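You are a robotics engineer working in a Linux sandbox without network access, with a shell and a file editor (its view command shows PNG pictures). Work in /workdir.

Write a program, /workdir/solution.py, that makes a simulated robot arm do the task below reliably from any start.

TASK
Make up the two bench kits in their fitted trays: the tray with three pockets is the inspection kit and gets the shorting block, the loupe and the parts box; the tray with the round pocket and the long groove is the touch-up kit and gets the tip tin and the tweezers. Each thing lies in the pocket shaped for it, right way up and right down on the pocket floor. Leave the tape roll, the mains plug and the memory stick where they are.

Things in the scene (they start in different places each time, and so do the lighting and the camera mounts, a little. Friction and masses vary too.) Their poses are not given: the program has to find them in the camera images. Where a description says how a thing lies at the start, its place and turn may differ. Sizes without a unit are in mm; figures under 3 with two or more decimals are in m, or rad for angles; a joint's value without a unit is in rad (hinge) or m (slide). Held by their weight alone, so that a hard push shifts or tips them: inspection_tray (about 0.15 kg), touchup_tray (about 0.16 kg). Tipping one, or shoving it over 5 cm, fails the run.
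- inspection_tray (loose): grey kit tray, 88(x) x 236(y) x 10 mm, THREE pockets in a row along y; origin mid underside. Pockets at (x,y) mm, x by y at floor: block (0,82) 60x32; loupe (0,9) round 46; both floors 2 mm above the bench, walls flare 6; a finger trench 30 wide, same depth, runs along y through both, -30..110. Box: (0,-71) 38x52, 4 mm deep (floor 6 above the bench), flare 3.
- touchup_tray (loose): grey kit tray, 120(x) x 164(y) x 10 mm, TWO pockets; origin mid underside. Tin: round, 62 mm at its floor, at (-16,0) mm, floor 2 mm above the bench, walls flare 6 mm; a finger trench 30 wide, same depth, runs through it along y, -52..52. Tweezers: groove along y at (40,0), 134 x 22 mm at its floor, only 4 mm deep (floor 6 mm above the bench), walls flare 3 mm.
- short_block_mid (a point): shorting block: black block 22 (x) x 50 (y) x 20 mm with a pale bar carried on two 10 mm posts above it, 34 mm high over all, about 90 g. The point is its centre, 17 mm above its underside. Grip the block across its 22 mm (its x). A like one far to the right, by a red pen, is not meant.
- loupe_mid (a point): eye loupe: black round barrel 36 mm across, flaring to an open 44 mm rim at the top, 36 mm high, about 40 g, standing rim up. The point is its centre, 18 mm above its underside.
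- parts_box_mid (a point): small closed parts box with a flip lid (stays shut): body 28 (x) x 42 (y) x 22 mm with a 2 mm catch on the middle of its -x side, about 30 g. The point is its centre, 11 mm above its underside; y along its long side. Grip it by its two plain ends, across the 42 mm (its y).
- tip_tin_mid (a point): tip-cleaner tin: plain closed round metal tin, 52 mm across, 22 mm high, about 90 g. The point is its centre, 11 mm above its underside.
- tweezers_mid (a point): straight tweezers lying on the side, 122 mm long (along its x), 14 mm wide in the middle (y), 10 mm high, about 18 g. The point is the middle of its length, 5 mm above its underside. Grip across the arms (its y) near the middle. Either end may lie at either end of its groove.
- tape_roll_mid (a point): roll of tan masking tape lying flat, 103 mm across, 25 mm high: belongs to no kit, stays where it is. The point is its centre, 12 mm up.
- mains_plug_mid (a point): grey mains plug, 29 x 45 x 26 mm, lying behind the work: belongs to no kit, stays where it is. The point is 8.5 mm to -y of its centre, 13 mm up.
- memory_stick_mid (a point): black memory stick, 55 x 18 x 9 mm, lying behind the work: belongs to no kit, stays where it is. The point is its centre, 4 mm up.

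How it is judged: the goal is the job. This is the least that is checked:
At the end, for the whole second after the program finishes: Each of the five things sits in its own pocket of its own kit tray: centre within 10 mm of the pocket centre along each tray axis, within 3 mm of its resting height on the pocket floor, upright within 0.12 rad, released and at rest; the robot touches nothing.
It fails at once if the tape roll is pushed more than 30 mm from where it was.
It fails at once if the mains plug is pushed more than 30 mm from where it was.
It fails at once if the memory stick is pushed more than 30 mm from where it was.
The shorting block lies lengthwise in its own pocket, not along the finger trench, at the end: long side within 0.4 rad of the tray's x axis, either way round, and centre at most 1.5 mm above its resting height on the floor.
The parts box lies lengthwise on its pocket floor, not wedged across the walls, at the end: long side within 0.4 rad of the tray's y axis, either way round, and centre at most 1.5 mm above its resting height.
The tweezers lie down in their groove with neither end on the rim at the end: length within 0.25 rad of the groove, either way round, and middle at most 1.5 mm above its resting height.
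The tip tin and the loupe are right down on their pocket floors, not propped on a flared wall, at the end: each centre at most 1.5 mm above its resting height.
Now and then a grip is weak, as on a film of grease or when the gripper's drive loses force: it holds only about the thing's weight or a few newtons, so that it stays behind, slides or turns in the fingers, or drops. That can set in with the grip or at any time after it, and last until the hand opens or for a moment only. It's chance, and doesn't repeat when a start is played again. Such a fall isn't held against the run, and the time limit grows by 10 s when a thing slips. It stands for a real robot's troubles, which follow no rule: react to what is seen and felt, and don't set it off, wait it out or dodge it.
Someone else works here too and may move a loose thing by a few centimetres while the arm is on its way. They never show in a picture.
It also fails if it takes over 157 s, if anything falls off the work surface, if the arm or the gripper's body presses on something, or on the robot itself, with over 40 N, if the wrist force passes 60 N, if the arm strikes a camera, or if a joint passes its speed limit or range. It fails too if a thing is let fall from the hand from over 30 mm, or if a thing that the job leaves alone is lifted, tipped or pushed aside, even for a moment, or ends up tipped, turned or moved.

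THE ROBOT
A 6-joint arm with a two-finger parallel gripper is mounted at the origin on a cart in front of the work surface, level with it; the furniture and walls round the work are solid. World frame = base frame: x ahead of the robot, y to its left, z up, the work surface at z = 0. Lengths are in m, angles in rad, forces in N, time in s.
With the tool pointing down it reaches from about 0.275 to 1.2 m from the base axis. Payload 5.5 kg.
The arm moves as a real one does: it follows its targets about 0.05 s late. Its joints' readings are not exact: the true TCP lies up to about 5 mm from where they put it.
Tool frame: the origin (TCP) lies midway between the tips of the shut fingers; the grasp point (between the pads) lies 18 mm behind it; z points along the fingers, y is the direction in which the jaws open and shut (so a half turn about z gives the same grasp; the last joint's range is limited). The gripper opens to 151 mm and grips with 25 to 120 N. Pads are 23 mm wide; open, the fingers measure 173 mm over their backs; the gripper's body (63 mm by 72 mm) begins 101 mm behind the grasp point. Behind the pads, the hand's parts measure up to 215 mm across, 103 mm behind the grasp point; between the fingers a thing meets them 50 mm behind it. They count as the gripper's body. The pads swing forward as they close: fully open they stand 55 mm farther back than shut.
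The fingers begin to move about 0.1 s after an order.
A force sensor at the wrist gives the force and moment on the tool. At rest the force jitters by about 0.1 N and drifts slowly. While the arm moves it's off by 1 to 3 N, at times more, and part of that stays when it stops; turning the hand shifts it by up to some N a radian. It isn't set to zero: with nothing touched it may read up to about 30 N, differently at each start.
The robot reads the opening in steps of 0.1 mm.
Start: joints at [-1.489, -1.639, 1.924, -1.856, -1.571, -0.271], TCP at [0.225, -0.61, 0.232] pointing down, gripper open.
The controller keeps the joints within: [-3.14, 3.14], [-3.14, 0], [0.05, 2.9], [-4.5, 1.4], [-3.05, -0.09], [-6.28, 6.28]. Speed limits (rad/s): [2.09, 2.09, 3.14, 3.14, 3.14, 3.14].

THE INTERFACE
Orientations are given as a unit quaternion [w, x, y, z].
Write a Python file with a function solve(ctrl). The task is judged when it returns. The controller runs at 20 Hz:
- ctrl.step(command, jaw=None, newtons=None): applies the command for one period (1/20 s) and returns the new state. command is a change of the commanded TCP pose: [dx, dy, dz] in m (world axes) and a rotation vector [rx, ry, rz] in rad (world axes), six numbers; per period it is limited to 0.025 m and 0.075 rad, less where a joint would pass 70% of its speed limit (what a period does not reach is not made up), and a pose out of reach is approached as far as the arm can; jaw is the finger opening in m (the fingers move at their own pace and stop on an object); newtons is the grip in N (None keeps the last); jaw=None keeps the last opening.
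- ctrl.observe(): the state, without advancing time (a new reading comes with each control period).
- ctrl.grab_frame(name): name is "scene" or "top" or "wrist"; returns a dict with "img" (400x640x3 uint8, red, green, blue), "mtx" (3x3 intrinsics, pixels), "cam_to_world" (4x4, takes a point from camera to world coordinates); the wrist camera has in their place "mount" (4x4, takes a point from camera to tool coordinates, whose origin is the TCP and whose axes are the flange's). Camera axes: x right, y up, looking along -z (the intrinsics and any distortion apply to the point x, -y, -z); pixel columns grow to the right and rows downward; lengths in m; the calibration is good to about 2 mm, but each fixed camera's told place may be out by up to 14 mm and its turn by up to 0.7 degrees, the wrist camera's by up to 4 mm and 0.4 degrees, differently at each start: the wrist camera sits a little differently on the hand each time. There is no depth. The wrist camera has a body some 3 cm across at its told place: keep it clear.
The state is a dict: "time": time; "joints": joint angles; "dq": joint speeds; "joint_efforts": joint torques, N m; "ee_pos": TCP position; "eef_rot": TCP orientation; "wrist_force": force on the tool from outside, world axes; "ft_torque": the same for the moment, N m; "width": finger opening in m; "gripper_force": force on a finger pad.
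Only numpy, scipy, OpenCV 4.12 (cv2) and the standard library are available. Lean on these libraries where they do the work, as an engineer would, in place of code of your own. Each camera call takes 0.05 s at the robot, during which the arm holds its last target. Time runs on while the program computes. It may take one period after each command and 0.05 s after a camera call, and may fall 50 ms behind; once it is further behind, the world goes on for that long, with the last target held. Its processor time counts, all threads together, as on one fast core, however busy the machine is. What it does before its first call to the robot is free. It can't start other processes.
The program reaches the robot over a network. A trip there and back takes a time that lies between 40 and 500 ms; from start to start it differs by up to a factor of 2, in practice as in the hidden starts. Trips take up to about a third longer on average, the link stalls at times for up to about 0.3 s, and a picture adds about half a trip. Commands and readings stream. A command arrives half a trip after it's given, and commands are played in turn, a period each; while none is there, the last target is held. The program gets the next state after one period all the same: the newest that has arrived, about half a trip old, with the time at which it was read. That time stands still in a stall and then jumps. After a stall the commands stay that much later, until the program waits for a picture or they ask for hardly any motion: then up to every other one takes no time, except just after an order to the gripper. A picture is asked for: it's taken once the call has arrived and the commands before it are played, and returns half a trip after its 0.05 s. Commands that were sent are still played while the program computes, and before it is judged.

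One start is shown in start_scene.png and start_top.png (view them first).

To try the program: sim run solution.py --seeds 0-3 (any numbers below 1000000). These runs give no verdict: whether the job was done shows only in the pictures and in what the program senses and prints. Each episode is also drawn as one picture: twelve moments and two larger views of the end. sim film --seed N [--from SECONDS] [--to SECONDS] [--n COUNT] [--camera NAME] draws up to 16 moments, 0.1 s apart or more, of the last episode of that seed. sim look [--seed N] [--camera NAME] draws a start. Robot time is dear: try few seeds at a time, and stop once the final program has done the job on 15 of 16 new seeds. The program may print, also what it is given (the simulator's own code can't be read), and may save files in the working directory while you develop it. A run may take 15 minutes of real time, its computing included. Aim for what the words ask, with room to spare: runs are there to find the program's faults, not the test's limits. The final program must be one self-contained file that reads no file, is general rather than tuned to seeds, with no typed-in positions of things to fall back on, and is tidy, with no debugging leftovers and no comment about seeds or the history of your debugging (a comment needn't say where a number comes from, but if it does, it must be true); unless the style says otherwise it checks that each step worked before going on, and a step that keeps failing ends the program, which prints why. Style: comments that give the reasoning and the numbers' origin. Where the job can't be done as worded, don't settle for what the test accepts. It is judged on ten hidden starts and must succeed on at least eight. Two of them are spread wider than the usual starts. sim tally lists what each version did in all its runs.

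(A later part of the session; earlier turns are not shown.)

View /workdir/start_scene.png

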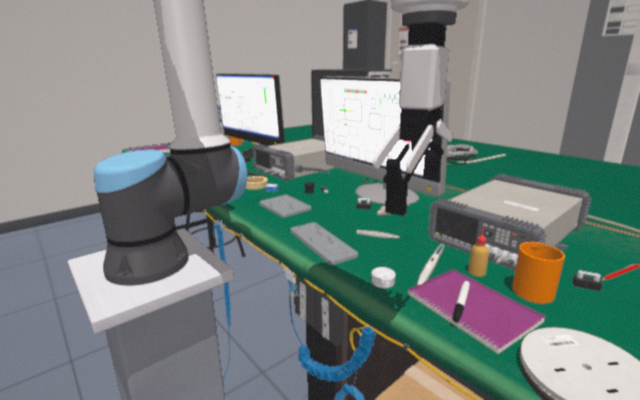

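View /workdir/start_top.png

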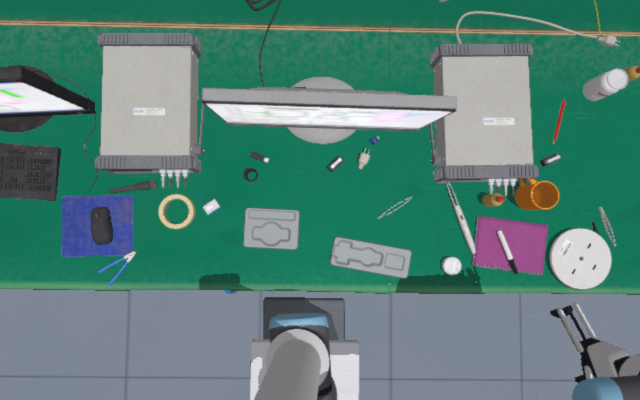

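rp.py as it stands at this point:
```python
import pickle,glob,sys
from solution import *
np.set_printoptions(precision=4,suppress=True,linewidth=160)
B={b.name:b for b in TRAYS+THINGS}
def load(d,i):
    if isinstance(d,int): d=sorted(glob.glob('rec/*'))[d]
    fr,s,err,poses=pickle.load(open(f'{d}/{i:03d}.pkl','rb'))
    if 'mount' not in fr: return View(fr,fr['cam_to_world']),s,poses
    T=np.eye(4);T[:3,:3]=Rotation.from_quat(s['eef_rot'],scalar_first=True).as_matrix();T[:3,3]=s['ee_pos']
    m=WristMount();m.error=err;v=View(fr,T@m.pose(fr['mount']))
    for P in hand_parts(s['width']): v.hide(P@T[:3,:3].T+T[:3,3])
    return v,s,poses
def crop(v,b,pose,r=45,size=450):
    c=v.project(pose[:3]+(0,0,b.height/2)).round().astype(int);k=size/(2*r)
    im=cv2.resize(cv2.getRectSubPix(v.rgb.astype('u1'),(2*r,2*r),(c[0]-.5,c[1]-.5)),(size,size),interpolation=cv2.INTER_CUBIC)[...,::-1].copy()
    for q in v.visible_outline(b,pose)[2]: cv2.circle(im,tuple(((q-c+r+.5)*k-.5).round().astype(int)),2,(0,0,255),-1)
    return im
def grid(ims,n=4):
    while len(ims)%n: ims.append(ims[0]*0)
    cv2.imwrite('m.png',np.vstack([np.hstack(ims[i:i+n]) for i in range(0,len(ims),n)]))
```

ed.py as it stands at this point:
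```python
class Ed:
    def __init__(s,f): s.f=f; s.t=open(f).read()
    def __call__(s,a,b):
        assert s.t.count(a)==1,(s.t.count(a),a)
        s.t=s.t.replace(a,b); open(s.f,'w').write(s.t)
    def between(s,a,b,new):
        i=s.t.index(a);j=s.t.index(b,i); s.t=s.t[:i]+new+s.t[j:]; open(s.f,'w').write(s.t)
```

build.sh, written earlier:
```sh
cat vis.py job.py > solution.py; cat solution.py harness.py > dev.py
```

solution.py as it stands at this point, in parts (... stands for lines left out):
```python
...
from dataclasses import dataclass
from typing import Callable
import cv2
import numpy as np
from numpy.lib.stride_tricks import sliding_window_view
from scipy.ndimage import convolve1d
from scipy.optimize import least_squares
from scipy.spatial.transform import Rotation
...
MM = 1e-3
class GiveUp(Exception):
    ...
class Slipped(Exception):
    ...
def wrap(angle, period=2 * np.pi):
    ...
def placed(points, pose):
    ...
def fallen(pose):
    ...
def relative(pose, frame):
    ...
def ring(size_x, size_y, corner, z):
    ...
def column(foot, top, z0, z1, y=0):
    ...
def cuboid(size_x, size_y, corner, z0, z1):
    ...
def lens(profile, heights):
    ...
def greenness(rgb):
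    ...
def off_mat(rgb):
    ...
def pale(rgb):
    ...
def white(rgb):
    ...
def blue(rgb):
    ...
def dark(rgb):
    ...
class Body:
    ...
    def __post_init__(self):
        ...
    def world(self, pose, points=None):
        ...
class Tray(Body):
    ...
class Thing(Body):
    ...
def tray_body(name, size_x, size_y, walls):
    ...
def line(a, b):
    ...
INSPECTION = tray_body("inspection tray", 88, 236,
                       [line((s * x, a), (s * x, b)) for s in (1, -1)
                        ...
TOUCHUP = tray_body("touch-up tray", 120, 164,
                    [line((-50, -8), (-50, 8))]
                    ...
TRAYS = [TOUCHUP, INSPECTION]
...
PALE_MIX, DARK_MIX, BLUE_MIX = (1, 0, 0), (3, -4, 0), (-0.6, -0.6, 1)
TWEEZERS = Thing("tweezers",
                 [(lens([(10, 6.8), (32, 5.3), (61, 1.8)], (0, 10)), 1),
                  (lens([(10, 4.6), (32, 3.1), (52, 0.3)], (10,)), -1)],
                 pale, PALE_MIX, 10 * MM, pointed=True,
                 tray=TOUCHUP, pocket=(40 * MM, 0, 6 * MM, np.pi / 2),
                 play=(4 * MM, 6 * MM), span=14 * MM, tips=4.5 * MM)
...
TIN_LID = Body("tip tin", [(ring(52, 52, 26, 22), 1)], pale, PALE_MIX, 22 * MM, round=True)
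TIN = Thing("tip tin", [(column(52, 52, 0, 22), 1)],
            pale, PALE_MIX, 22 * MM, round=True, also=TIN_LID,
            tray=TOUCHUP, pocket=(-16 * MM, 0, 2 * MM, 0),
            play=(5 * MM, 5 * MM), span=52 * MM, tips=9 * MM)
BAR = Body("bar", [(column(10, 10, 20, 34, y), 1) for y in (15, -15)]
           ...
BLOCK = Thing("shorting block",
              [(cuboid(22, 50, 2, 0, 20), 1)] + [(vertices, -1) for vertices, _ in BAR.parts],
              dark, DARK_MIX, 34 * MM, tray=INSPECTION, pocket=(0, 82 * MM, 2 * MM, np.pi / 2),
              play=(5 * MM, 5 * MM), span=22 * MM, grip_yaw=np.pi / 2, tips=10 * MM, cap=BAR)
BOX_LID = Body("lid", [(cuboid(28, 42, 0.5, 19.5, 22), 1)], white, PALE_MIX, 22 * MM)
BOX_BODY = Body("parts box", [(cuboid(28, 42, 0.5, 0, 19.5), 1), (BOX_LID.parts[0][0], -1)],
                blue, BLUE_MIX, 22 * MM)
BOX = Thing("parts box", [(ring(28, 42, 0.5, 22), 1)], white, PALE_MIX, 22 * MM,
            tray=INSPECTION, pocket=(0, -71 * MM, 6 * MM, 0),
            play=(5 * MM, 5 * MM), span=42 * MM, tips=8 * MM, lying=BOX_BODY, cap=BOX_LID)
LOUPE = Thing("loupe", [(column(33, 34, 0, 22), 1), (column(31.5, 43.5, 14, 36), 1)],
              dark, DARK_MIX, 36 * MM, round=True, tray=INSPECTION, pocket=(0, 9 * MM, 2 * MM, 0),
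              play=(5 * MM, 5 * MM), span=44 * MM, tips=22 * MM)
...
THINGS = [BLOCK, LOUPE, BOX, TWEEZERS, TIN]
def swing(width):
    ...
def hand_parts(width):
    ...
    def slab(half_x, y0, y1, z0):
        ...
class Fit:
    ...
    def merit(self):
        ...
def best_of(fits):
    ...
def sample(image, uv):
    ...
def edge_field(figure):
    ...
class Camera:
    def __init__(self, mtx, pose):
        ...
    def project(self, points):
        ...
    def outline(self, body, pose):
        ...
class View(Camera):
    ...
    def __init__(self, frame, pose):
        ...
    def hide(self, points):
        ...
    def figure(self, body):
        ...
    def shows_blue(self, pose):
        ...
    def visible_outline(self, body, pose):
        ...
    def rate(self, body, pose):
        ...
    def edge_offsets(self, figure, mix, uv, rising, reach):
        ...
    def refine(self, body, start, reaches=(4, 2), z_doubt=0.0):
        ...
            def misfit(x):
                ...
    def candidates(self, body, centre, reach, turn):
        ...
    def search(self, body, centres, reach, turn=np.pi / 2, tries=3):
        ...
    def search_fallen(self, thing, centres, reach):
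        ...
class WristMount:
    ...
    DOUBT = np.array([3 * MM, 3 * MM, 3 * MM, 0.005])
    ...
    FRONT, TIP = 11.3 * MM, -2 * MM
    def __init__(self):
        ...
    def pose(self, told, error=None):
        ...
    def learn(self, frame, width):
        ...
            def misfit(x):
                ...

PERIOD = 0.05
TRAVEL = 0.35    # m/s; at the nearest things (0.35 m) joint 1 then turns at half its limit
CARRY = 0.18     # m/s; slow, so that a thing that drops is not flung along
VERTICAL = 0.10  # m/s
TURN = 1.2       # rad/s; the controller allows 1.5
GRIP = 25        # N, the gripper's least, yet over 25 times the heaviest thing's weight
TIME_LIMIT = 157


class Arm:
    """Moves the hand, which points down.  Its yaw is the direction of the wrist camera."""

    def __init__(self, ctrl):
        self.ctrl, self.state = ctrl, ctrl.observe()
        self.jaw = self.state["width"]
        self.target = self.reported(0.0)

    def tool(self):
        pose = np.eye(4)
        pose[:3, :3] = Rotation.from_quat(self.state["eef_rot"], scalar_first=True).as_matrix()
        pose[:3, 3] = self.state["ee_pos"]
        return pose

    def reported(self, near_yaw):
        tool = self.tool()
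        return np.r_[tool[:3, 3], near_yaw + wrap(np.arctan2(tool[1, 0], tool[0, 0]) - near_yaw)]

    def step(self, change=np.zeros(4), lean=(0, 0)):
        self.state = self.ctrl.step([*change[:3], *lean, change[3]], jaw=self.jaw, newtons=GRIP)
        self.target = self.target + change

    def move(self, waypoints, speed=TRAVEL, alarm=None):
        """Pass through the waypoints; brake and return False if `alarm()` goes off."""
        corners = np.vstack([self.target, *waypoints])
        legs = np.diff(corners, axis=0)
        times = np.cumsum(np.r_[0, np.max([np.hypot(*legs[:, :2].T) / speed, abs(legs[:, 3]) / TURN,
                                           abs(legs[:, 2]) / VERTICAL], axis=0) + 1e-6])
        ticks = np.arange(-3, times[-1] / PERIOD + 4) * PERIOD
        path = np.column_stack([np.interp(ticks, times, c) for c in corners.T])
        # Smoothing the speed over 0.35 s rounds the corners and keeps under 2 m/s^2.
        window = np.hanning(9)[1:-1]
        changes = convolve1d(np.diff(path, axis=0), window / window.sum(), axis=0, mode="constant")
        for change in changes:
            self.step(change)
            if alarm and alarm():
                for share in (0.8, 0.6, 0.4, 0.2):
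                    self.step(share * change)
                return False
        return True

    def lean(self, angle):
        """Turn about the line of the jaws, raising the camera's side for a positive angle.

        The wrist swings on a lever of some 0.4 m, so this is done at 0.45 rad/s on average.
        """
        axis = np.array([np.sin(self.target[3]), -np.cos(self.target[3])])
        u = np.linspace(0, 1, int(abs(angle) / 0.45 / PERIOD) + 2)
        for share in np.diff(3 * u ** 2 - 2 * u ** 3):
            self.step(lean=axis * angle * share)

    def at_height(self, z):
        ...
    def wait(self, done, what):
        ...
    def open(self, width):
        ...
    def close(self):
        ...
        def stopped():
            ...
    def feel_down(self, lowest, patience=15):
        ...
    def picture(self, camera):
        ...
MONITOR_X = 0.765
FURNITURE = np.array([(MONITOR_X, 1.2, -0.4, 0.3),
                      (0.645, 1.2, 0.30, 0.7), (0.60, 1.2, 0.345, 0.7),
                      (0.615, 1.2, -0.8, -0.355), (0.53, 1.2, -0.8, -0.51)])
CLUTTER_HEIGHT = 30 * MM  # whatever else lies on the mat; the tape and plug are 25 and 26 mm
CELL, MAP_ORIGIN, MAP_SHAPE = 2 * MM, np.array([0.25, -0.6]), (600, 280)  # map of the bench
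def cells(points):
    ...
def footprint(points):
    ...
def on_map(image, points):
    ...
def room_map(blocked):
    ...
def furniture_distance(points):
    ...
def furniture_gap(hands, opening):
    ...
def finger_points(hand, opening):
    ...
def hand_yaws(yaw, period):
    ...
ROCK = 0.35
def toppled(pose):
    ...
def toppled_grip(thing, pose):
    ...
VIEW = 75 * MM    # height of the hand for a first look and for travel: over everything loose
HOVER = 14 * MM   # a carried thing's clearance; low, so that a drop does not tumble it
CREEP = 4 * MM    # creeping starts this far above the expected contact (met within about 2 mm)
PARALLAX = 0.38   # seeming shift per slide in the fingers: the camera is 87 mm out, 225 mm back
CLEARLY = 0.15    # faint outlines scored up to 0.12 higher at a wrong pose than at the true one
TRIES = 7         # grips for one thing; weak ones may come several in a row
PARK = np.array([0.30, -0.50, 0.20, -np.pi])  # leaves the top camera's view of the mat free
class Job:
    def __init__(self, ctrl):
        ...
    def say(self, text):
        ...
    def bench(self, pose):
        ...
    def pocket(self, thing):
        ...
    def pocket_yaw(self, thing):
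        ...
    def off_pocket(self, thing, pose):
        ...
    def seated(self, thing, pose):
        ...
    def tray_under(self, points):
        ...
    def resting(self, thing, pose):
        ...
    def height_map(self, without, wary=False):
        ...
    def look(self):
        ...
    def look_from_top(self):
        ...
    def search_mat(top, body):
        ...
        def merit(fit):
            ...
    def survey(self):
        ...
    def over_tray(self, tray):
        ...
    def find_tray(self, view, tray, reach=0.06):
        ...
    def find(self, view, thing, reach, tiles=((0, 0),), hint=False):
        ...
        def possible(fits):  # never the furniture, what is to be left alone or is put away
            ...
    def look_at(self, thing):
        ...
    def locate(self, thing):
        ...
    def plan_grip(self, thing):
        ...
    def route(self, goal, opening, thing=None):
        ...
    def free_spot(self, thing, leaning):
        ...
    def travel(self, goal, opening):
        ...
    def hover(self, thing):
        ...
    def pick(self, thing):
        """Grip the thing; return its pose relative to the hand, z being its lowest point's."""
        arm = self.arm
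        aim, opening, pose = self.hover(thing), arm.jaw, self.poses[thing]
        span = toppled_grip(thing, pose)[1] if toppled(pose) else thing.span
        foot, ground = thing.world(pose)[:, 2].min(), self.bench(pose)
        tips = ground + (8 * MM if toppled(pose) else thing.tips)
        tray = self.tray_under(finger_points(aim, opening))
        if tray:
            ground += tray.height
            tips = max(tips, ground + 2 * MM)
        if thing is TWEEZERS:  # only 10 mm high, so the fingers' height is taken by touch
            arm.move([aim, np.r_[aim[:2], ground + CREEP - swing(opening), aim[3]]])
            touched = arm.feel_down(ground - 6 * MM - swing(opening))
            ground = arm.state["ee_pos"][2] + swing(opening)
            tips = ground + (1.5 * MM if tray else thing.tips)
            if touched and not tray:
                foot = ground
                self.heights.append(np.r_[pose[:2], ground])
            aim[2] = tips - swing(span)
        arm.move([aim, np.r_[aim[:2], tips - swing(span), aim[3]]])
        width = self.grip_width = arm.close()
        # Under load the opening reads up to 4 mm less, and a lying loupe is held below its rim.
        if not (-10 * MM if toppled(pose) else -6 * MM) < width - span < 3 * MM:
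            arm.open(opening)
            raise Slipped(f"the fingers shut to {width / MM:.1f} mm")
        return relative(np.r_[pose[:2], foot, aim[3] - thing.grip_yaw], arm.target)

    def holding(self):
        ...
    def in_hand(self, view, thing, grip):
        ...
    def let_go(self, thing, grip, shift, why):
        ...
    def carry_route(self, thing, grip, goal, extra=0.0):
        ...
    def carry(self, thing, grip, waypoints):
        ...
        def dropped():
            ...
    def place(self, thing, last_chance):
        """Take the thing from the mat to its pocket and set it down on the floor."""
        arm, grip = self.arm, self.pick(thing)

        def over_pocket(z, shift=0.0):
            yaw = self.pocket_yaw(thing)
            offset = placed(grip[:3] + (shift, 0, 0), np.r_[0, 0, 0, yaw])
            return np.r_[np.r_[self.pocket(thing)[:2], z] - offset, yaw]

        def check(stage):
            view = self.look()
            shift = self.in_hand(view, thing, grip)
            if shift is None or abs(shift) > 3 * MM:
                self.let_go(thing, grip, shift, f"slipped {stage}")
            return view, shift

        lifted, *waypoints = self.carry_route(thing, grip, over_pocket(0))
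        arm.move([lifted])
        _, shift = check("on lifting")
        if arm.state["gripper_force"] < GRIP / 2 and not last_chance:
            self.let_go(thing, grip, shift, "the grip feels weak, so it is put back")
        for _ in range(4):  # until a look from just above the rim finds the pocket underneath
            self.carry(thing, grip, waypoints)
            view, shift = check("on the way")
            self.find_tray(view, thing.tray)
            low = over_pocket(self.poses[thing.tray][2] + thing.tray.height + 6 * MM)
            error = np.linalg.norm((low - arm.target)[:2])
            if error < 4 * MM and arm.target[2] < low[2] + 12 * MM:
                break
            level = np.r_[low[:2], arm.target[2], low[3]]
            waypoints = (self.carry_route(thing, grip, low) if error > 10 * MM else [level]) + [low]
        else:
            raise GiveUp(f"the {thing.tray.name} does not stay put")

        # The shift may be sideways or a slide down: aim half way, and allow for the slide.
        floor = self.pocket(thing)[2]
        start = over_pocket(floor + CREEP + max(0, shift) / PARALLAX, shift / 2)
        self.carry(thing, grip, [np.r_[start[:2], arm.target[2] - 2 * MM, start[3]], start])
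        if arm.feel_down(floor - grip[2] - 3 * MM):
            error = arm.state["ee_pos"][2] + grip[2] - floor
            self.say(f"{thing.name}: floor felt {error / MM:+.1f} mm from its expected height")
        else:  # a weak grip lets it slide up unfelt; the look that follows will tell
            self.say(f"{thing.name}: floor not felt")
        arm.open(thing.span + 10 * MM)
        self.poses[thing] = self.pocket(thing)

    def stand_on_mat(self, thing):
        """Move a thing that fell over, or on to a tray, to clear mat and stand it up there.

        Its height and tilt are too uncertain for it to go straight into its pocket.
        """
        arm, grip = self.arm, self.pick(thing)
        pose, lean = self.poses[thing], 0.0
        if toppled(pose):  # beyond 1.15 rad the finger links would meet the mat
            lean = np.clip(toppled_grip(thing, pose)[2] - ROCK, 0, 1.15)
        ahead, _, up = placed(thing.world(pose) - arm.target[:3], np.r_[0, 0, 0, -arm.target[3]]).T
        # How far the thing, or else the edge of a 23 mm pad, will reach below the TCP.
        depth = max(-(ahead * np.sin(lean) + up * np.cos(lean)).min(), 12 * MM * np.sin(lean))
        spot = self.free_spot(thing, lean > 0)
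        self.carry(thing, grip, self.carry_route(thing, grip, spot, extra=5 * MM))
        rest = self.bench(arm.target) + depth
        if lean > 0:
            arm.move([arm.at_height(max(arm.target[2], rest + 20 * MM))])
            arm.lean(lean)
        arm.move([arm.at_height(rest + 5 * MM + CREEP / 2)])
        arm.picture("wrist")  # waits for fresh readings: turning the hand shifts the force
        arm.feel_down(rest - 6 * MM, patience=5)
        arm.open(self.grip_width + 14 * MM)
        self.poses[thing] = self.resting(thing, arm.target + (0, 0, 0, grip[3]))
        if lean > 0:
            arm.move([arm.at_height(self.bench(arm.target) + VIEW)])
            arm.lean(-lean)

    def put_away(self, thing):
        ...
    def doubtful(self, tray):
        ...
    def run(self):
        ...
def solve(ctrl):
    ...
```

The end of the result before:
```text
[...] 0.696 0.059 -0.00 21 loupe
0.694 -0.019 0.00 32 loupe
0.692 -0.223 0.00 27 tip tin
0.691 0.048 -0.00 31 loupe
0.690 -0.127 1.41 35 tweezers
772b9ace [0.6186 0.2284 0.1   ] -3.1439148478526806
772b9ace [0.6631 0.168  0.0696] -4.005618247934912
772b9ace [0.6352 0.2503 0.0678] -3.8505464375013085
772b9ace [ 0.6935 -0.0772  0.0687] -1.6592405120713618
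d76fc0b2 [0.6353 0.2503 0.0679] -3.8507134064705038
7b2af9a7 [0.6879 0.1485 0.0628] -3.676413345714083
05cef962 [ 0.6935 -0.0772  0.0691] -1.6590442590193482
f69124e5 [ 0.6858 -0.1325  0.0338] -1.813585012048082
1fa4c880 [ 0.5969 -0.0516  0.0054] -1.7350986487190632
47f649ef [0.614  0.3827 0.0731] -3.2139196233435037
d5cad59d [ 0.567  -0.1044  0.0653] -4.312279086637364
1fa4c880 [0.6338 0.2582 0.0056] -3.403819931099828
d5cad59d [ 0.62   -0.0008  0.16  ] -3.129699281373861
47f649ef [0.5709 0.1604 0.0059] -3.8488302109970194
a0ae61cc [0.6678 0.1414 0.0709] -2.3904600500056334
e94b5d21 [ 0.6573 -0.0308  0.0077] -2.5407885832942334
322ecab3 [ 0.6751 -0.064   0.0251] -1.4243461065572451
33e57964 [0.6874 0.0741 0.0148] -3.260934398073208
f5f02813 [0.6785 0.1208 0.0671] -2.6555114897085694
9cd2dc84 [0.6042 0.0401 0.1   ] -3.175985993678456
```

```bash
cd /workdir && python3 - <<'E'
import cv2,numpy as np
a=cv2.imread('pics/look_44.png');b=cv2.imread('pics/look_45.png');print(a.shape,b.shape)
t=cv2.imread('tops/s0.png')
import pickle
p=pickle.load(open('d/p0.pkl','rb'))[1]
T=p['top']['img'][...,::-1];S=p['scene']['img'][...,::-1]
def z(im,x0,y0,w,h,k):
    o=cv2.resize(im[y0:y0+h,x0:x0+w],None,fx=k,fy=k,interpolation=cv2.INTER_CUBIC);o=(255*(o/255)**.7).astype('u1')
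    for x in range(x0,x0+w,20): cv2.putText(o,str(x),((x-x0)*k,12),0,.4,(0,255,255));cv2.line(o,((x-x0)*k,0),((x-x0)*k,20),(0,255,255))
    for y in range(y0,y0+h,20): cv2.putText(o,str(y),(0,(y-y0)*k),0,.4,(0,255,255));cv2.line(o,(0,(y-y0)*k),(20,(y-y0)*k),(0,255,255))
    return o
cv2.imwrite('m.png',np.vstack([z(T,160,60,320,100,5),z(S,220,60,320,180,5),z(a,160,60,320,100,5)]))
E
```

View /workdir/m.png

```text
(400, 640, 3) (400, 640, 3)
```

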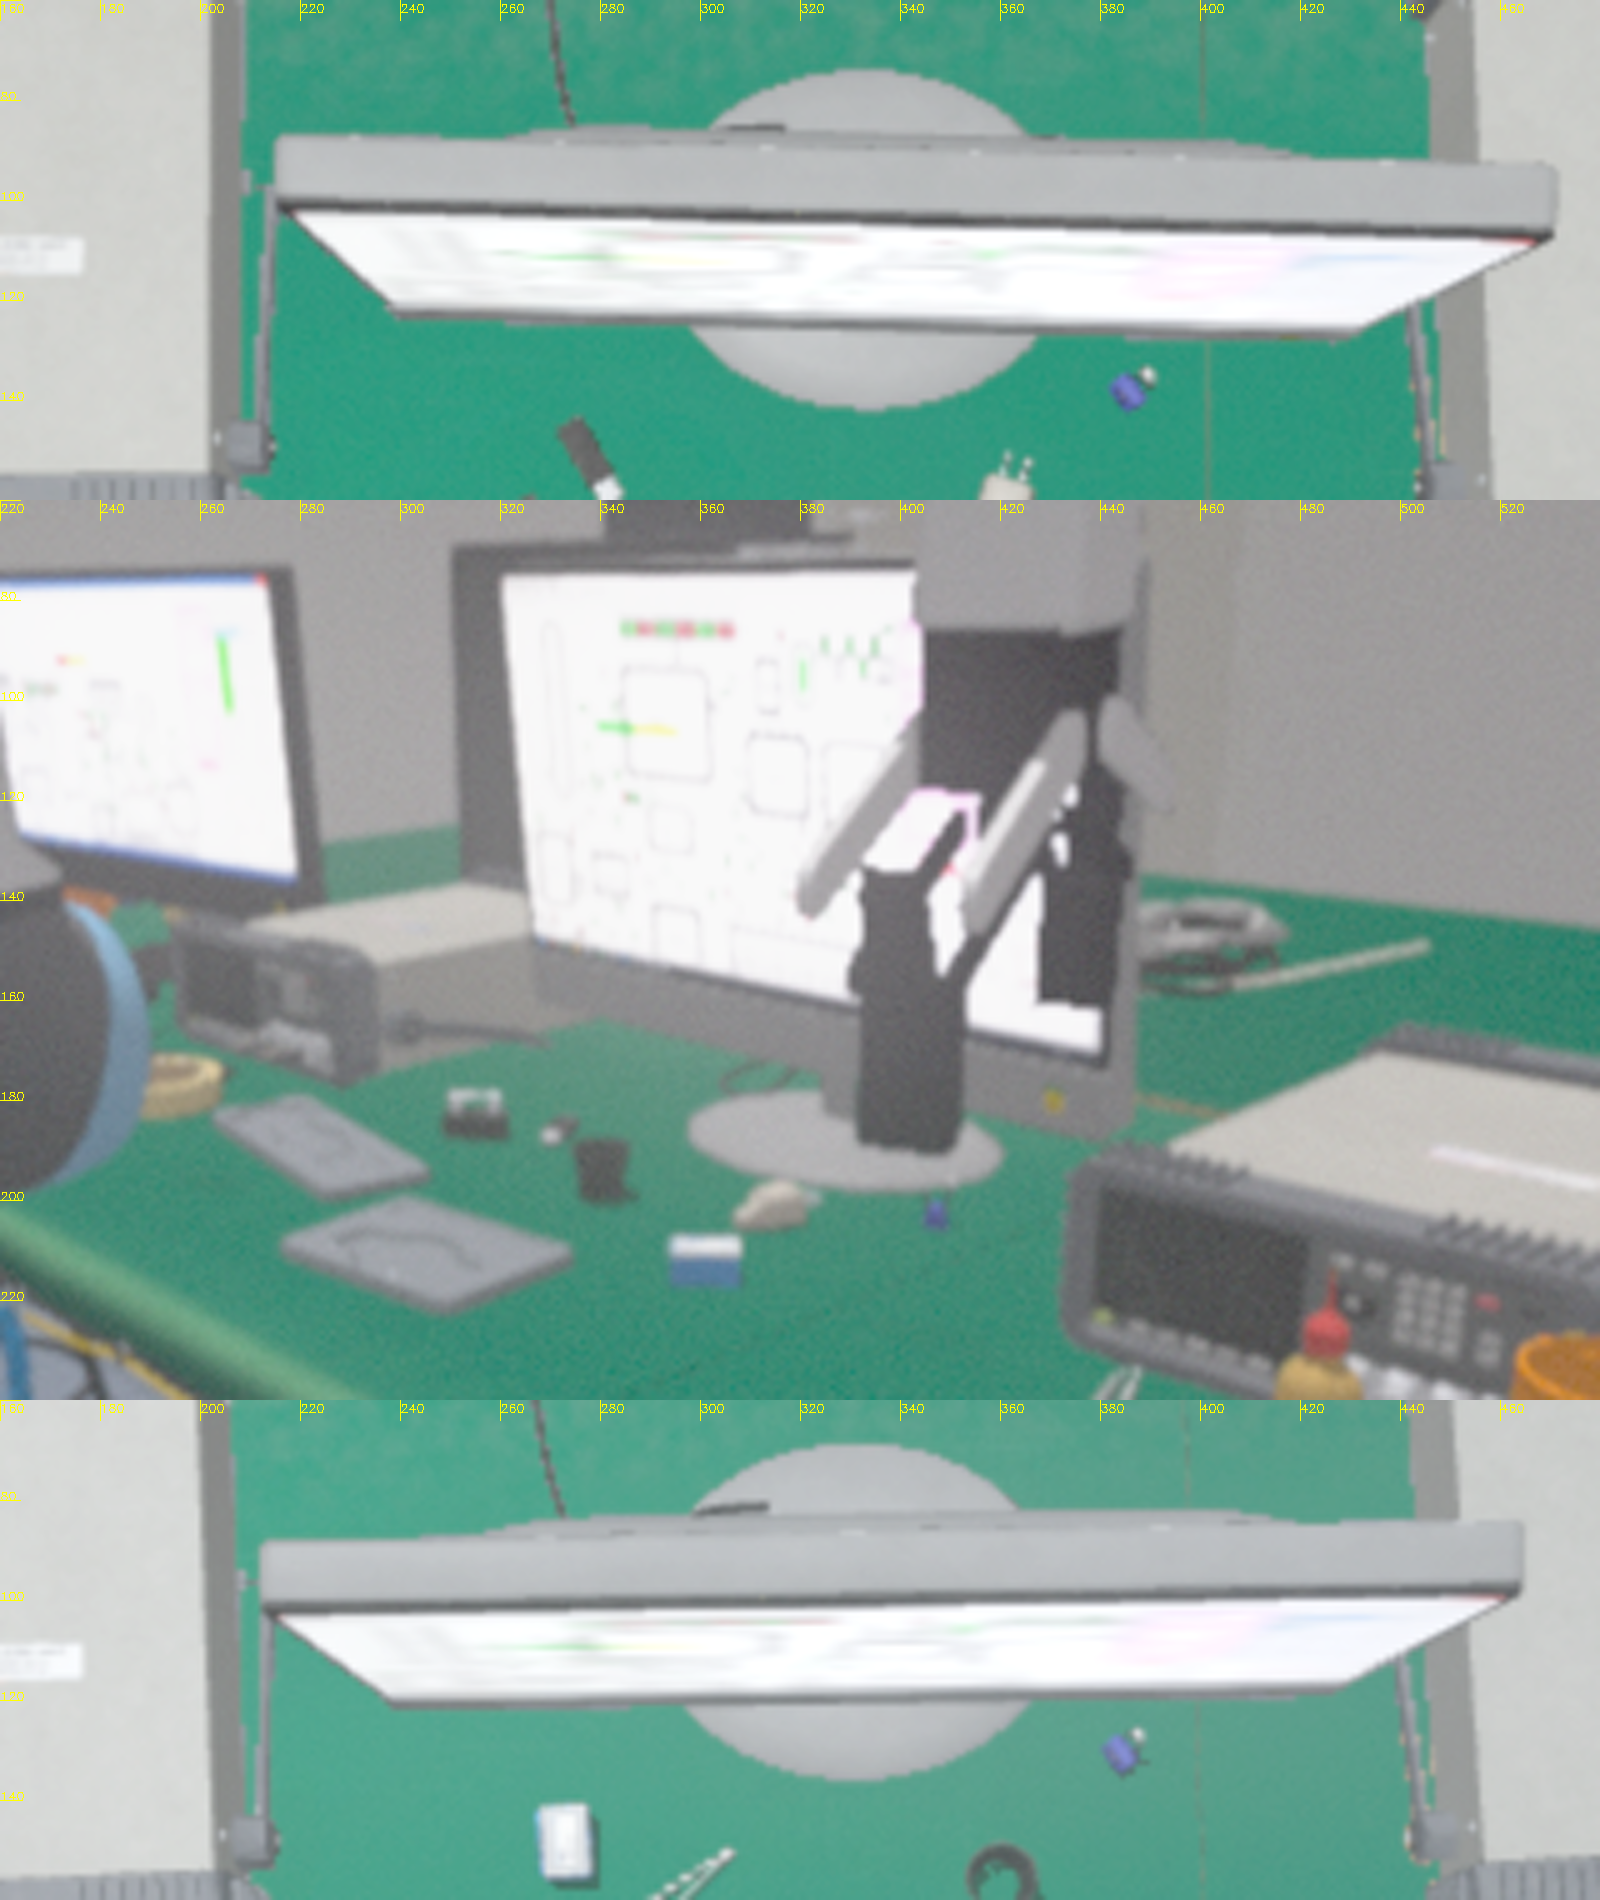

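```bash
cd /workdir && cat > t8.py <<'E'
from rp import *
p=pickle.load(open('d/p0.pkl','rb'))[1]
T=Camera(p['top']['mtx'],p['top']['cam_to_world']);S=Camera(p['scene']['mtx'],p['scene']['cam_to_world'])
for n,a,b in [('TL',(217.5,102.5),(319.7,75)),('BL',(238.5,121.5),(326,147.7)),('BR',(430.5,126),(439.7,170.5)),('plug',(361,161),(374,201)),('base',(332,142),(363,193))]:
    r=least_squares(lambda x:np.r_[T.project(x)-a,S.project(x)-b],[.7,0,.2]);print(n,r.x,r.fun.round(1))
def onz(C,uv,z): return least_squares(lambda x:C.project(np.r_[x,z])-uv,[.7,0]).x
print('TR',onz(T,(467,108),.37),'TLz',onz(T,(217.5,102.5),.37))
# wrist views of the monitor in recorded runs
ims=[]
for d in sorted(glob.glob('rec/*'))[3:]:
    for f in sorted(glob.glob(d+'/0*.pkl'))[1:]:
        fr,s,e,_=pickle.load(open(f,'rb'))
        if s['ee_pos'][0]>.675 and 'mount' in fr: print(f,s['ee_pos'],s['joints']);ims.append(cv2.putText(fr['img'][...,::-1].copy(),f[-16:],(5,20),0,.6,(0,0,255),2))
grid(ims[:12],3)
E
python3 t8.py
```

View /workdir/m.png

```text
TL [0.7567 0.2201 0.4256] [ 0.4 -0.4 -1.   0.1]
BL [0.7795 0.2205 0.1398] [ 0.2 -0.2 -0.4  0. ]
BR [ 0.769  -0.3095  0.1362] [ 1.5 -1.2 -2.   0.6]
plug [ 0.6853 -0.1275  0.0167] [-0.1  0.1  0.1 -0. ]
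base [ 0.7396 -0.0373  0.013 ] [-1.4  1.4  2.3 -0.4]
TR [ 0.7567 -0.3232] TLz [0.7706 0.2321]
rec/1799226928_772b9ace/004.pkl [ 0.6934 -0.0772  0.072 ] [-0.3629 -1.4389  2.0272 -2.1591 -1.5708  1.2988]
rec/1799226928_772b9ace/005.pkl [ 0.6915 -0.0758  0.017 ] [-0.362  -1.3813  2.0776 -2.267  -1.5708  1.2906]
rec/1799226928_772b9ace/006.pkl [ 0.6915 -0.0757  0.0445] [-0.3618 -1.413   2.0555 -2.2132 -1.5708  1.2899]
rec/1799227059_7b2af9a7/016.pkl [0.6876 0.1479 0.0707] [-0.0381 -1.4287  2.018  -2.1599 -1.5708  3.6256]
rec/1799227059_7b2af9a7/017.pkl [0.6873 0.1514 0.0278] [-0.033  -1.3819  2.054  -2.2429 -1.5708  3.6525]
rec/1799227059_7b2af9a7/018.pkl [0.6874 0.1517 0.0248] [-0.0326 -1.3782  2.0561 -2.2487 -1.5708  3.6549]
rec/1799227060_05cef962/004.pkl [ 0.6933 -0.0772  0.072 ] [-0.363  -1.4389  2.0273 -2.1591 -1.5708  1.2988]
rec/1799227060_05cef962/005.pkl [ 0.6915 -0.0758  0.017 ] [-0.3619 -1.3812  2.0776 -2.2671 -1.5708  1.2899]
rec/1799227060_05cef962/006.pkl [ 0.6915 -0.0756  0.0445] [-0.3616 -1.413   2.0554 -2.2132 -1.5708  1.2897]
rec/1799227061_f69124e5/021.pkl [ 0.6838 -0.1339  0.0714] [-0.4457 -1.4396  2.0293 -2.1604 -1.5708  1.3791]
rec/1799227061_f69124e5/022.pkl [ 0.6854 -0.1324  0.0404] [-0.4427 -1.4046  2.0542 -2.2203 -1.5708  1.3733]
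rec/1799227061_f69124e5/023.pkl [ 0.6854 -0.1323  0.0286] [-0.4426 -1.3913  2.0639 -2.2433 -1.5708  1.371 ]
rec/1799230852_33e57964/009.pkl [0.6841 0.0716 0.0707] [-0.1515 -1.4529  2.0463 -2.1642 -1.5708  3.1094]
rec/1799230852_33e57964/010.pkl [0.6869 0.0741 0.0417] [-0.1471 -1.4171  2.0666 -2.2203 -1.5708  3.1138]
rec/1799230852_33e57964/011.pkl [0.687  0.0741 0.0384] [-0.147  -1.4132  2.069  -2.2265 -1.5708  3.1139]
rec/1799231664_f5f02813/026.pkl [0.6784 0.1206 0.0713] [-0.0793 -1.4518  2.0436 -2.1627 -1.5708  2.5814]
rec/1799231664_f5f02813/027.pkl [0.677  0.1222 0.0163] [-0.0772 -1.3919  2.0926 -2.2714 -1.5708  2.569 ]
rec/1799231664_f5f02813/028.pkl [0.6768 0.1222 0.0442] [-0.0772 -1.4247  2.0702 -2.2164 -1.5708  2.5686]
rec/1799231664_f5f02813/029.pkl [0.6768 0.1222 0.0441] [-0.0772 -1.4246  2.0703 -2.2164 -1.5708  2.5686]
rec/1799231664_f5f02813/030.pkl [0.6767 0.1222 0.071 ] [-0.0771 -1.4534  2.0463 -2.1636 -1.5708  2.5686]
rec/1799231664_f5f02813/031.pkl [0.6769 0.1226 0.016 ] [-0.0765 -1.3916  2.0929 -2.2721 -1.5708  2.5739]
rec/1799231664_f5f02813/032.pkl [0.6766 0.1226 0.0441] [-0.0766 -1.4248  2.0705 -2.2165 -1.5708  2.574 ]
```

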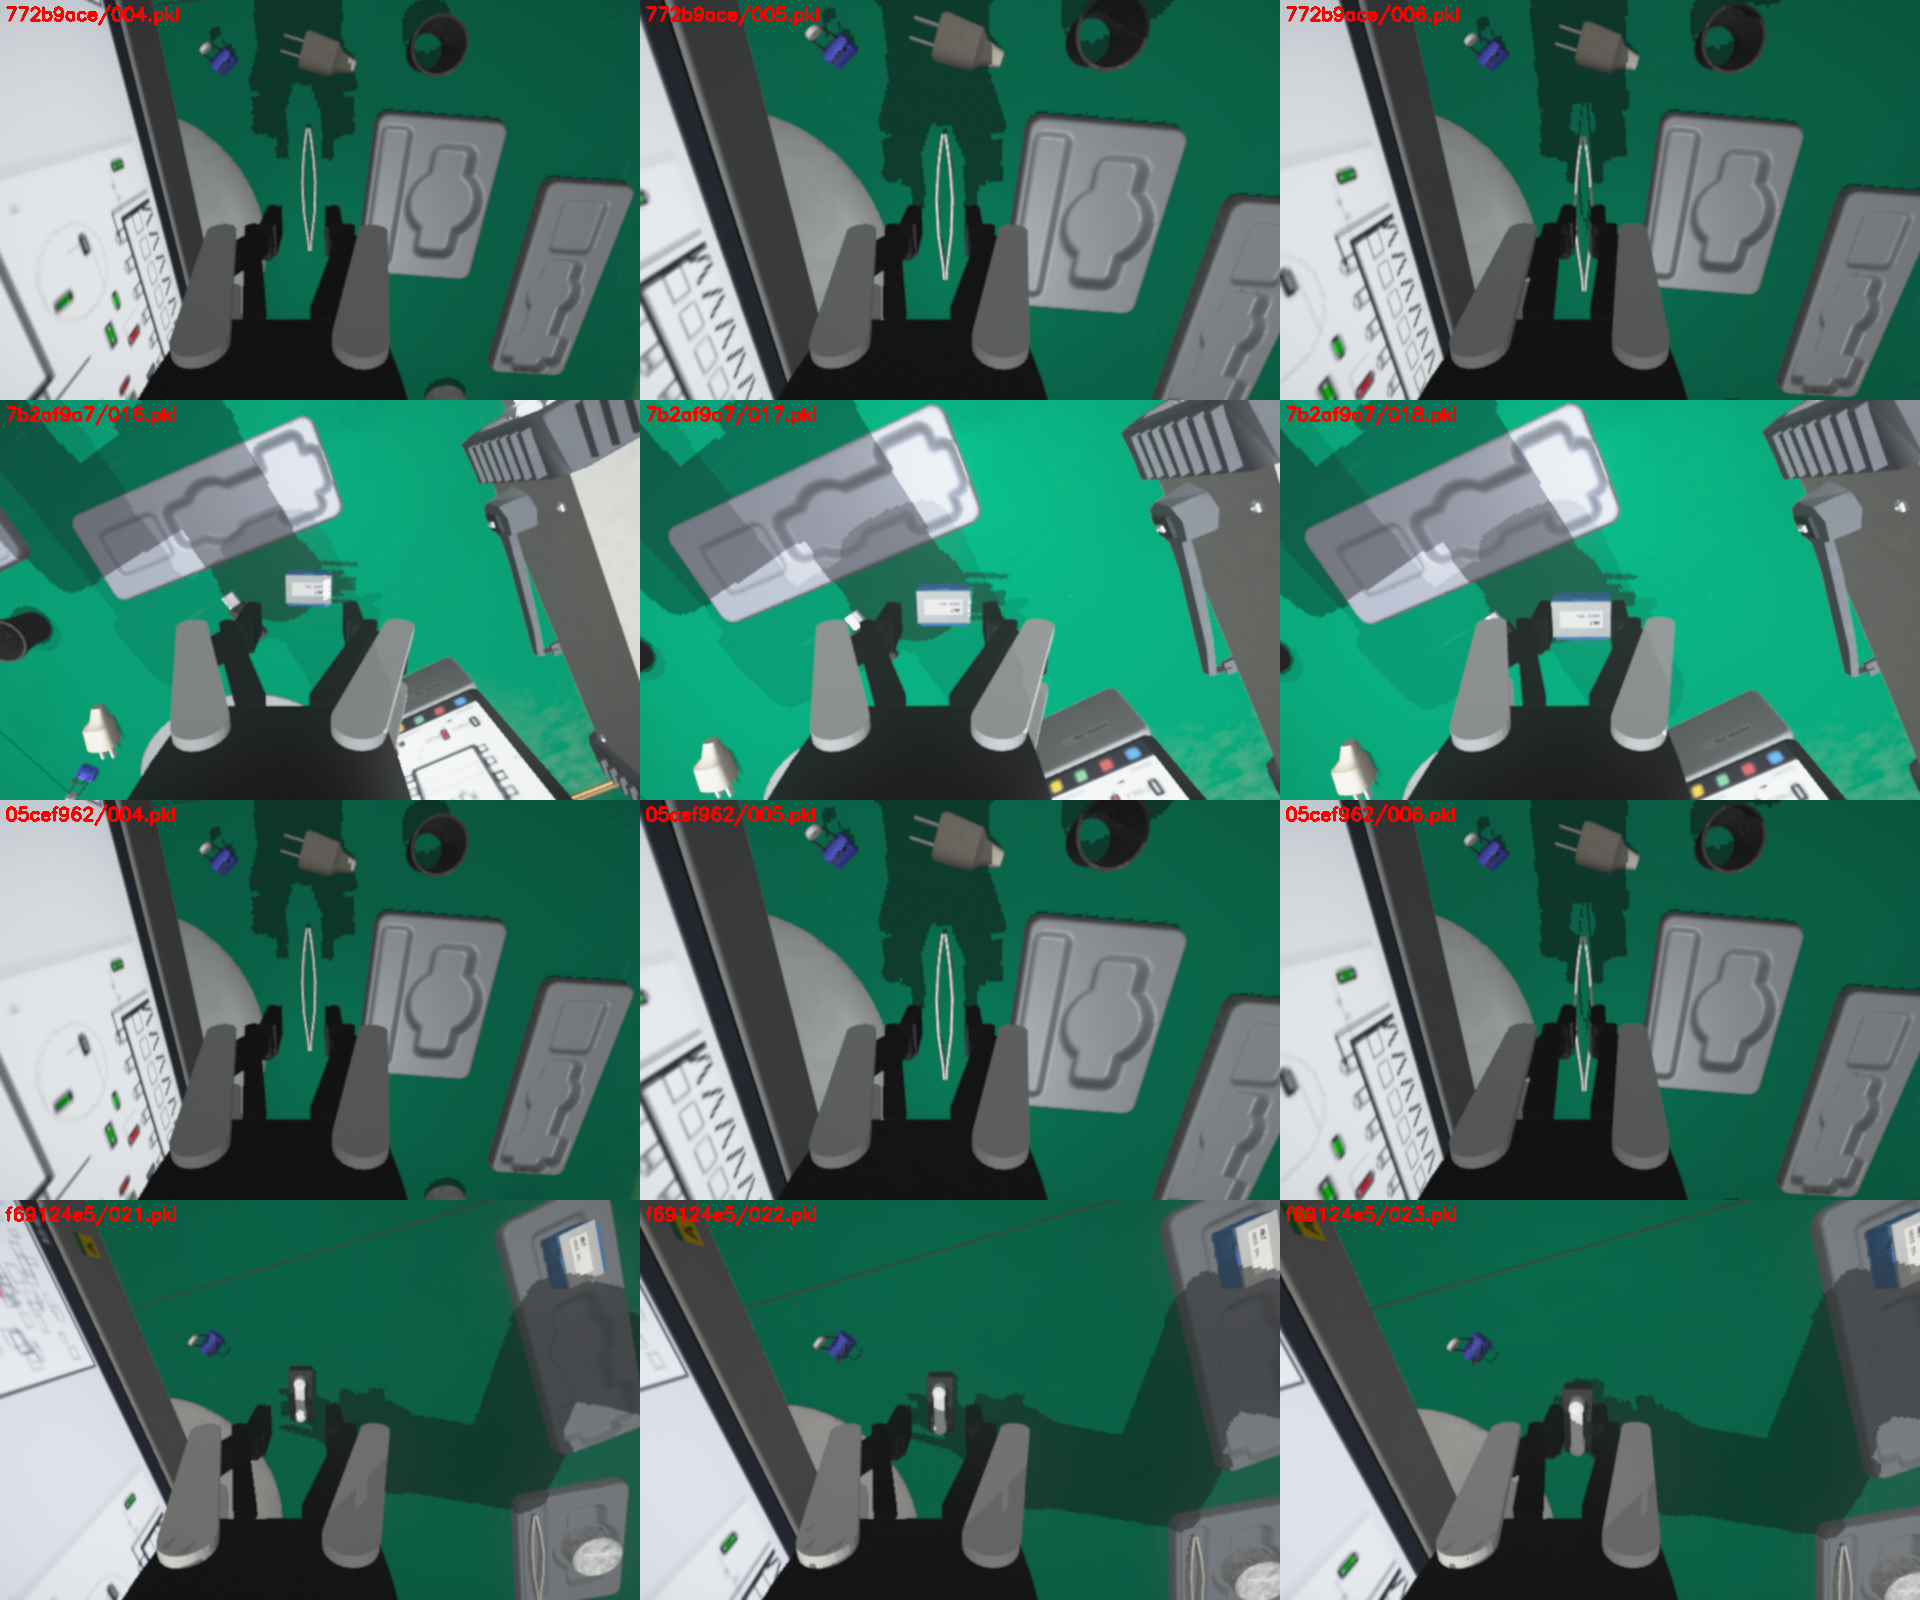

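```bash
cd /workdir && cat > t9.py <<'E'
from rp import *
p=pickle.load(open('d/p0.pkl','rb'))[1]
T=Camera(p['top']['mtx'],p['top']['cam_to_world'])
def onz(C,uv,z): return least_squares(lambda x:C.project(np.r_[x,z])-uv,[.7,0]).x
print('box102',onz(T,(272,151.5),.022))
# triangulate screen features between wrist pictures of one run
sift=cv2.SIFT_create(contrastThreshold=.01);P=[]
for d in sorted(glob.glob('rec/*'))[3:]:
    V=[]
    for f in sorted(glob.glob(d+'/0*.pkl'))[1:]:
        v,s,_=load(d,int(f[-7:-4]))
        if s['ee_pos'][0]<.58: continue
        g=np.array([(.775,y,z) for y in np.linspace(-.3,.21,40) for z in np.linspace(.145,.42,30)])
        q=(g-v.pose[:3,3])@v.pose[:3,:3];uv=v.project(g[q[:,2]<-.03]) 
        m=np.zeros((400,640),'u1')
        for u in uv:
            if abs(u).max()<2000: cv2.circle(m,tuple(u.astype(int)),12,1,-1)
        m&=v.free
        if m.sum()<2000: continue
        k,de=sift.detectAndCompute(v.rgb.astype('u1'),m)
        if de is not None and len(k)>3: V.append((v,k,de))
    for i in range(len(V)):
        for j in range(i):
            a,b=V[i],V[j]
            if np.linalg.norm(a[0].pose[:3,3]-b[0].pose[:3,3])<.04: continue
            for m,n in cv2.BFMatcher().knnMatch(a[2],b[2],2):
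                if m.distance<.7*n.distance:
                    r=least_squares(lambda x:np.r_[a[0].project(x)-a[1][m.queryIdx].pt,b[0].project(x)-b[1][m.trainIdx].pt],[.775,a[0].pose[1,3],.15])
                    if abs(r.fun).max()<.7 and .73<r.x[0]<.83 and r.x[2]>.08: P.append(r.x)
P=np.array(P);print(len(P))
for z in np.arange(.08,.3,.02):
    k=abs(P[:,2]-z-.01)<.01
    if k.any(): print('%.2f'%z,k.sum(),np.percentile(P[k,0],[20,50,80]),np.percentile(P[k,1],[10,90]))
A=np.c_[np.ones(len(P)),P[:,1],P[:,2]-.2];print(least_squares(lambda c:A@c-P[:,0],[.77,0,0],loss='cauchy',f_scale=.002).x)
E
python3 t9.py; grep -h "pic\|mount" rec/1799226928_772b9ace/log.txt | head -3
```

```text
box102 [0.7142 0.1386]
12
0.14 11 [0.7647 0.7652 0.7662] [-0.0811 -0.0416]
0.16 1 [0.7644 0.7644 0.7644] [-0.0429 -0.0429]
[ 0.7554 -0.0153 -0.2166]
   0.4 #1 pic [ 0.2246 -0.61    0.232  -1.218 ] w=150.8 gf=0.0
   3.9 #2 pic [ 0.63   -0.0541  0.1    -3.1416] w=89.9 gf=0.0
   3.9 #2 mount [ 1.63   -0.4838 -2.7588  3.7199]
```

```bash
cd /workdir && cat > e8.py <<'E'
from ed import Ed
r=Ed('job.py')
r('''TIME_LIMIT = 157

''','''TIME_LIMIT = 157


def slant_at(x):
    """How far the hand slants towards the robot, so that the wrist keeps clear of the monitor.

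    The screen leans forward, to x = 0.745 at its top (triangulated from the cameras).  There it
    is level with the wrist, which is 0.05 m in radius and begins about 0.33 m above the TCP.
    Keeping the wrist's axis short of x = 0.68 leaves 15 mm.
    """
    return np.clip((x - 0.68) / 0.33, 0, 0.25)

''')
r('''        self.target = self.reported(0.0)
''','''        self.target, self.slant = self.reported(0.0), 0.0
''')
r.between('''    def step(self''','''        ticks = ''','''    def step(self, change=np.zeros(4), slant=0.0, lean=(0, 0)):
        """One period.  The yaw turns about the hand's own axis, also when that is slanted."""
        turn = (Rotation.from_euler("y", -self.slant - slant)
                * Rotation.from_rotvec([*lean, change[3]]) * Rotation.from_euler("y", self.slant))
        self.state = self.ctrl.step([*change[:3], *turn.as_rotvec()], jaw=self.jaw, newtons=GRIP)
        self.target, self.slant = self.target + change, self.slant + slant

    def move(self, waypoints, speed=TRAVEL, alarm=None):
        """Pass through the waypoints; brake and return False if `alarm()` goes off."""
        corners = np.array([np.r_[self.target, self.slant]]
                           + [np.r_[w, slant_at(w[0])] for w in waypoints])
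        legs = abs(np.diff(corners, axis=0))
        durations = np.c_[np.hypot(*legs[:, :2].T) / speed, legs[:, 2:] / (VERTICAL, TURN, LEAN)]
        times = np.cumsum(np.r_[0, durations.max(1) + 1e-6])
''')
r('''            self.step(change)
''','''            self.step(change[:4], change[4])
''')
r('''self.step(share * change)''','''self.step(share * change[:4], share * change[4])''')
r('''GRIP = 25 ''','''LEAN = 0.45      # rad/s; slower, as the wrist then swings on a lever of some 0.4 m
GRIP = 25 ''')
r.between('''        """Turn about the line of the jaws''','''        axis = ''','''        """Turn about the line of the jaws, raising the camera's side for a positive angle."""
''')
r('abs(angle) / 0.45 / PERIOD','abs(angle) / LEAN / PERIOD')
r.between('''        tips = ground + (8 * MM if toppled''','''        width = self.grip_width''','''        # A slanted hand's lowest corner hangs below the middle of its fingertips.
        corners = ring(23, span / MM + 22, 0, 0)
        dip = arm.slant * placed(corners, np.r_[0, 0, 0, aim[3]])[:, 0].max()
        tips = ground + max(8 * MM if toppled(pose) else thing.tips, dip + 3 * MM)
        tray = self.tray_under(finger_points(aim, opening))
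        if tray:
            ground += tray.height
            tips = max(tips, ground + dip + 2 * MM)
        if thing is TWEEZERS:  # only 10 mm high, so the fingers' height is taken by touch
            above = dip - swing(opening)  # of the TCP above the ground when the fingers touch it
            arm.move([aim, np.r_[aim[:2], ground + above + CREEP, aim[3]]])
            touched = arm.feel_down(ground + above - 6 * MM)
            ground = arm.state["ee_pos"][2] - above
            tips = ground + max(0 if tray else thing.tips, dip + 1.5 * MM)
            if touched and not tray:
                foot = ground
                self.heights.append(np.r_[pose[:2], ground])
            aim[2] = tips - swing(span)
        arm.move([aim, np.r_[aim[:2], tips - swing(span), aim[3]]])
''')
r('''        arm, grip = self.arm, self.pick(thing)

        def over_pocket''','''        arm, grip = self.arm, self.pick(thing)
        droop = arm.slant * thing.radius  # of its lowest end, once the hand is upright again

        def over_pocket''')
r('''thing.tray.height + 6 * MM)''','''thing.tray.height + droop + 6 * MM)''')
r('''over_pocket(floor + CREEP + max''','''over_pocket(floor + CREEP + droop + max''')
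r('''        if not (-10 * MM if toppled(pose) else -6 * MM) < width - span < 3 * MM:''','''        if not (-10 * MM if toppled(pose) else -6 * MM) < width - span < 3 * MM + dip:''')
E
python3 e8.py; sh build.sh; awk 'length>100 {print FILENAME": "FNR": "length}' solution.py; sed -n '/def pick/,/def holding/p' job.py; sim run dev.py --seeds 102,34,7,36 2>&1 | tail -100
```

```text
    def pick(self, thing):
        """Grip the thing; return its pose relative to the hand, z being its lowest point's."""
        arm = self.arm
        aim, opening, pose = self.hover(thing), arm.jaw, self.poses[thing]
        span = toppled_grip(thing, pose)[1] if toppled(pose) else thing.span
        foot, ground = thing.world(pose)[:, 2].min(), self.bench(pose)
        # A slanted hand's lowest corner hangs below the middle of its fingertips.
        corners = ring(23, span / MM + 22, 0, 0)
        dip = arm.slant * placed(corners, np.r_[0, 0, 0, aim[3]])[:, 0].max()
        tips = ground + max(8 * MM if toppled(pose) else thing.tips, dip + 3 * MM)
        tray = self.tray_under(finger_points(aim, opening))
        if tray:
            ground += tray.height
            tips = max(tips, ground + dip + 2 * MM)
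        if thing is TWEEZERS:  # only 10 mm high, so the fingers' height is taken by touch
            above = dip - swing(opening)  # of the TCP above the ground when the fingers touch it
            arm.move([aim, np.r_[aim[:2], ground + above + CREEP, aim[3]]])
            touched = arm.feel_down(ground + above - 6 * MM)
            ground = arm.state["ee_pos"][2] - above
            tips = ground + max(0 if tray else thing.tips, dip + 1.5 * MM)
            if touched and not tray:
                foot = ground
                self.heights.append(np.r_[pose[:2], ground])
            aim[2] = tips - swing(span)
        arm.move([aim, np.r_[aim[:2], tips - swing(span), aim[3]]])
        width = self.grip_width = arm.close()
        # Under load the opening reads up to 4 mm less, and a lying loupe is held below its rim.
        if not (-10 * MM if toppled(pose) else -6 * MM) < width - span < 3 * MM + dip:
            arm.open(opening)
            raise Slipped(f"the fingers shut to {width / MM:.1f} mm")
        return relative(np.r_[pose[:2], foot, aim[3] - thing.grip_yaw], arm.target)

    def holding(self):
seed 102: ran (77.98 s, 1.68 s of it while the program computed)
  peaks (forces smoothed over 0.04 s; joint_speed as a share of its limit): {'wrist_N': 12.96, 'joint_speed': 0.6}; upsets: ['short_block was moved 26 mm at 4.9 s']
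  printed:
    /workdir/rec/1799233924_180a2454
    heights [-4.0588 -3.5274] shift [-13.6873  -7.1083] mount [-2.6794  0.7644 -6.0129 -2.4705]
      13.8 s  shorting block: floor felt +1.0 mm from its expected height
      15.8 s  shorting block: in its pocket, +0.5, -0.4 mm and +0.01 rad off centre
      25.7 s  loupe: floor felt +1.2 mm from its expected height
      27.7 s  loupe: in its pocket, +0.1, +0.0 mm and +0.00 rad off centre
      37.1 s  parts box: floor felt +2.9 mm from its expected height
      39.1 s  parts box: in its pocket, +0.5, -0.3 mm and -0.01 rad off centre
      51.0 s  tweezers: floor felt +1.2 mm from its expected height
      53.0 s  tweezers: in its pocket, +0.1, +0.2 mm and -0.00 rad off centre
      62.2 s  tip tin: the grip feels weak, so it is put back
      71.8 s  tip tin: floor felt +1.0 mm from its expected height
      73.9 s  tip tin: in its pocket, +0.5, -0.5 mm and +0.00 rad off centre
      76.6 s  both kits are made up
seed 34: ran (73.71 s, 1.29 s of it while the program computed)
  peaks (forces smoothed over 0.04 s; joint_speed as a share of its limit): {'wrist_N': 27.1, 'joint_speed': 0.6}
  printed:
    /workdir/rec/1799233930_44a632e2
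    heights [-3.564  -4.0007] shift [ 4.99   14.2238] mount [ 1.0797  1.6878 -1.7307 -1.6671]
      14.0 s  shorting block: floor felt +0.6 mm from its expected height
      16.1 s  shorting block: in its pocket, +0.1, -0.2 mm and +0.01 rad off centre
      22.4 s  loupe: slipped on lifting
      32.8 s  loupe: floor felt +1.0 mm from its expected height
      34.6 s  loupe: in its pocket, -0.2, -0.1 mm and +0.00 rad off centre
      42.8 s  parts box: floor felt +2.4 mm from its expected height
      44.8 s  parts box: in its pocket, +0.6, +0.4 mm and -0.02 rad off centre
      56.2 s  tweezers: floor felt +0.5 mm from its expected height
      58.3 s  tweezers: in its pocket, +0.2, +0.0 mm and +0.00 rad off centre
      68.0 s  tip tin: floor felt +1.3 mm from its expected height
      69.9 s  tip tin: in its pocket, +1.1, -0.2 mm and +0.00 rad off centre
      72.4 s  both kits are made up
seed 7: ran (69.66 s, 1.24 s of it while the program computed)
  peaks (forces smoothed over 0.04 s; joint_speed as a share of its limit): {'wrist_N': 13.73, 'joint_speed': 0.6}
  printed:
    /workdir/rec/1799233924_d5cad59d
    heights [-3.4863 -4.1933] shift [-3.1664  1.9289] mount [-0.947   1.4269 -1.3289 -2.9536]
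      14.0 s  shorting block: floor felt +1.0 mm from its expected height
      16.1 s  shorting block: in its pocket, +0.3, -0.2 mm and +0.00 rad off centre
      25.5 s  loupe: floor felt +0.7 mm from its expected height
      27.5 s  loupe: in its pocket, +0.1, -0.2 mm and +0.00 rad off centre
      36.9 s  parts box: floor felt +0.4 mm from its expected height
      39.1 s  parts box: in its pocket, -0.0, -0.2 mm and -0.02 rad off centre
      51.7 s  tweezers: floor felt +1.6 mm from its expected height
      53.8 s  tweezers: in its pocket, +0.2, -0.8 mm and +0.00 rad off centre
      63.5 s  tip tin: floor felt +0.9 mm from its expected height
      65.7 s  tip tin: in its pocket, -0.6, -0.2 mm and +0.00 rad off centre
      68.3 s  both kits are made up
seed 36: ran (66.82 s, 1.57 s of it while the program computed)
  peaks (forces smoothed over 0.04 s; joint_speed as a share of its limit): {'wrist_N': 16.48, 'joint_speed': 0.56}
  printed:
    /workdir/rec/1799233930_9514ee0b
    heights [-3.701  -2.8445] shift [6.1265 5.5943] mount [-2.2131 -0.9219 -4.2053 -1.035 ]
      13.4 s  shorting block: floor felt +0.9 mm from its expected height
      15.2 s  shorting block: in its pocket, +0.6, -0.2 mm and +0.00 rad off centre
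      22.7 s  loupe: floor felt +1.3 mm from its expected height
      24.5 s  loupe: in its pocket, +0.4, -0.3 mm and +0.00 rad off centre
      33.4 s  parts box: floor felt +5.0 mm from its expected height
      35.3 s  parts box: in its pocket, +0.6, +0.2 mm and +0.00 rad off centre
      48.6 s  tweezers: floor felt +0.6 mm from its expected height
      50.6 s  tweezers: in its pocket, +0.0, +0.7 mm and +0.00 rad off centre
      58.8 s  tip tin: floor felt +1.5 mm from its expected height
      60.6 s  tip tin: in its pocket, +0.6, -0.3 mm and +0.00 rad off centre
      63.4 s  tweezers: in its pocket, -0.1, -2.8 mm and +0.01 rad off centre
      65.4 s  both kits are made up
seed 7 drawn, picture: /workdir/pics/film_33_7.png
seed 34 drawn, picture: /workdir/pics/film_33_34.png
seed 36 drawn, picture: /workdir/pics/film_33_36.png
seed 102 drawn, picture: /workdir/pics/film_33_102.png
4 run
```

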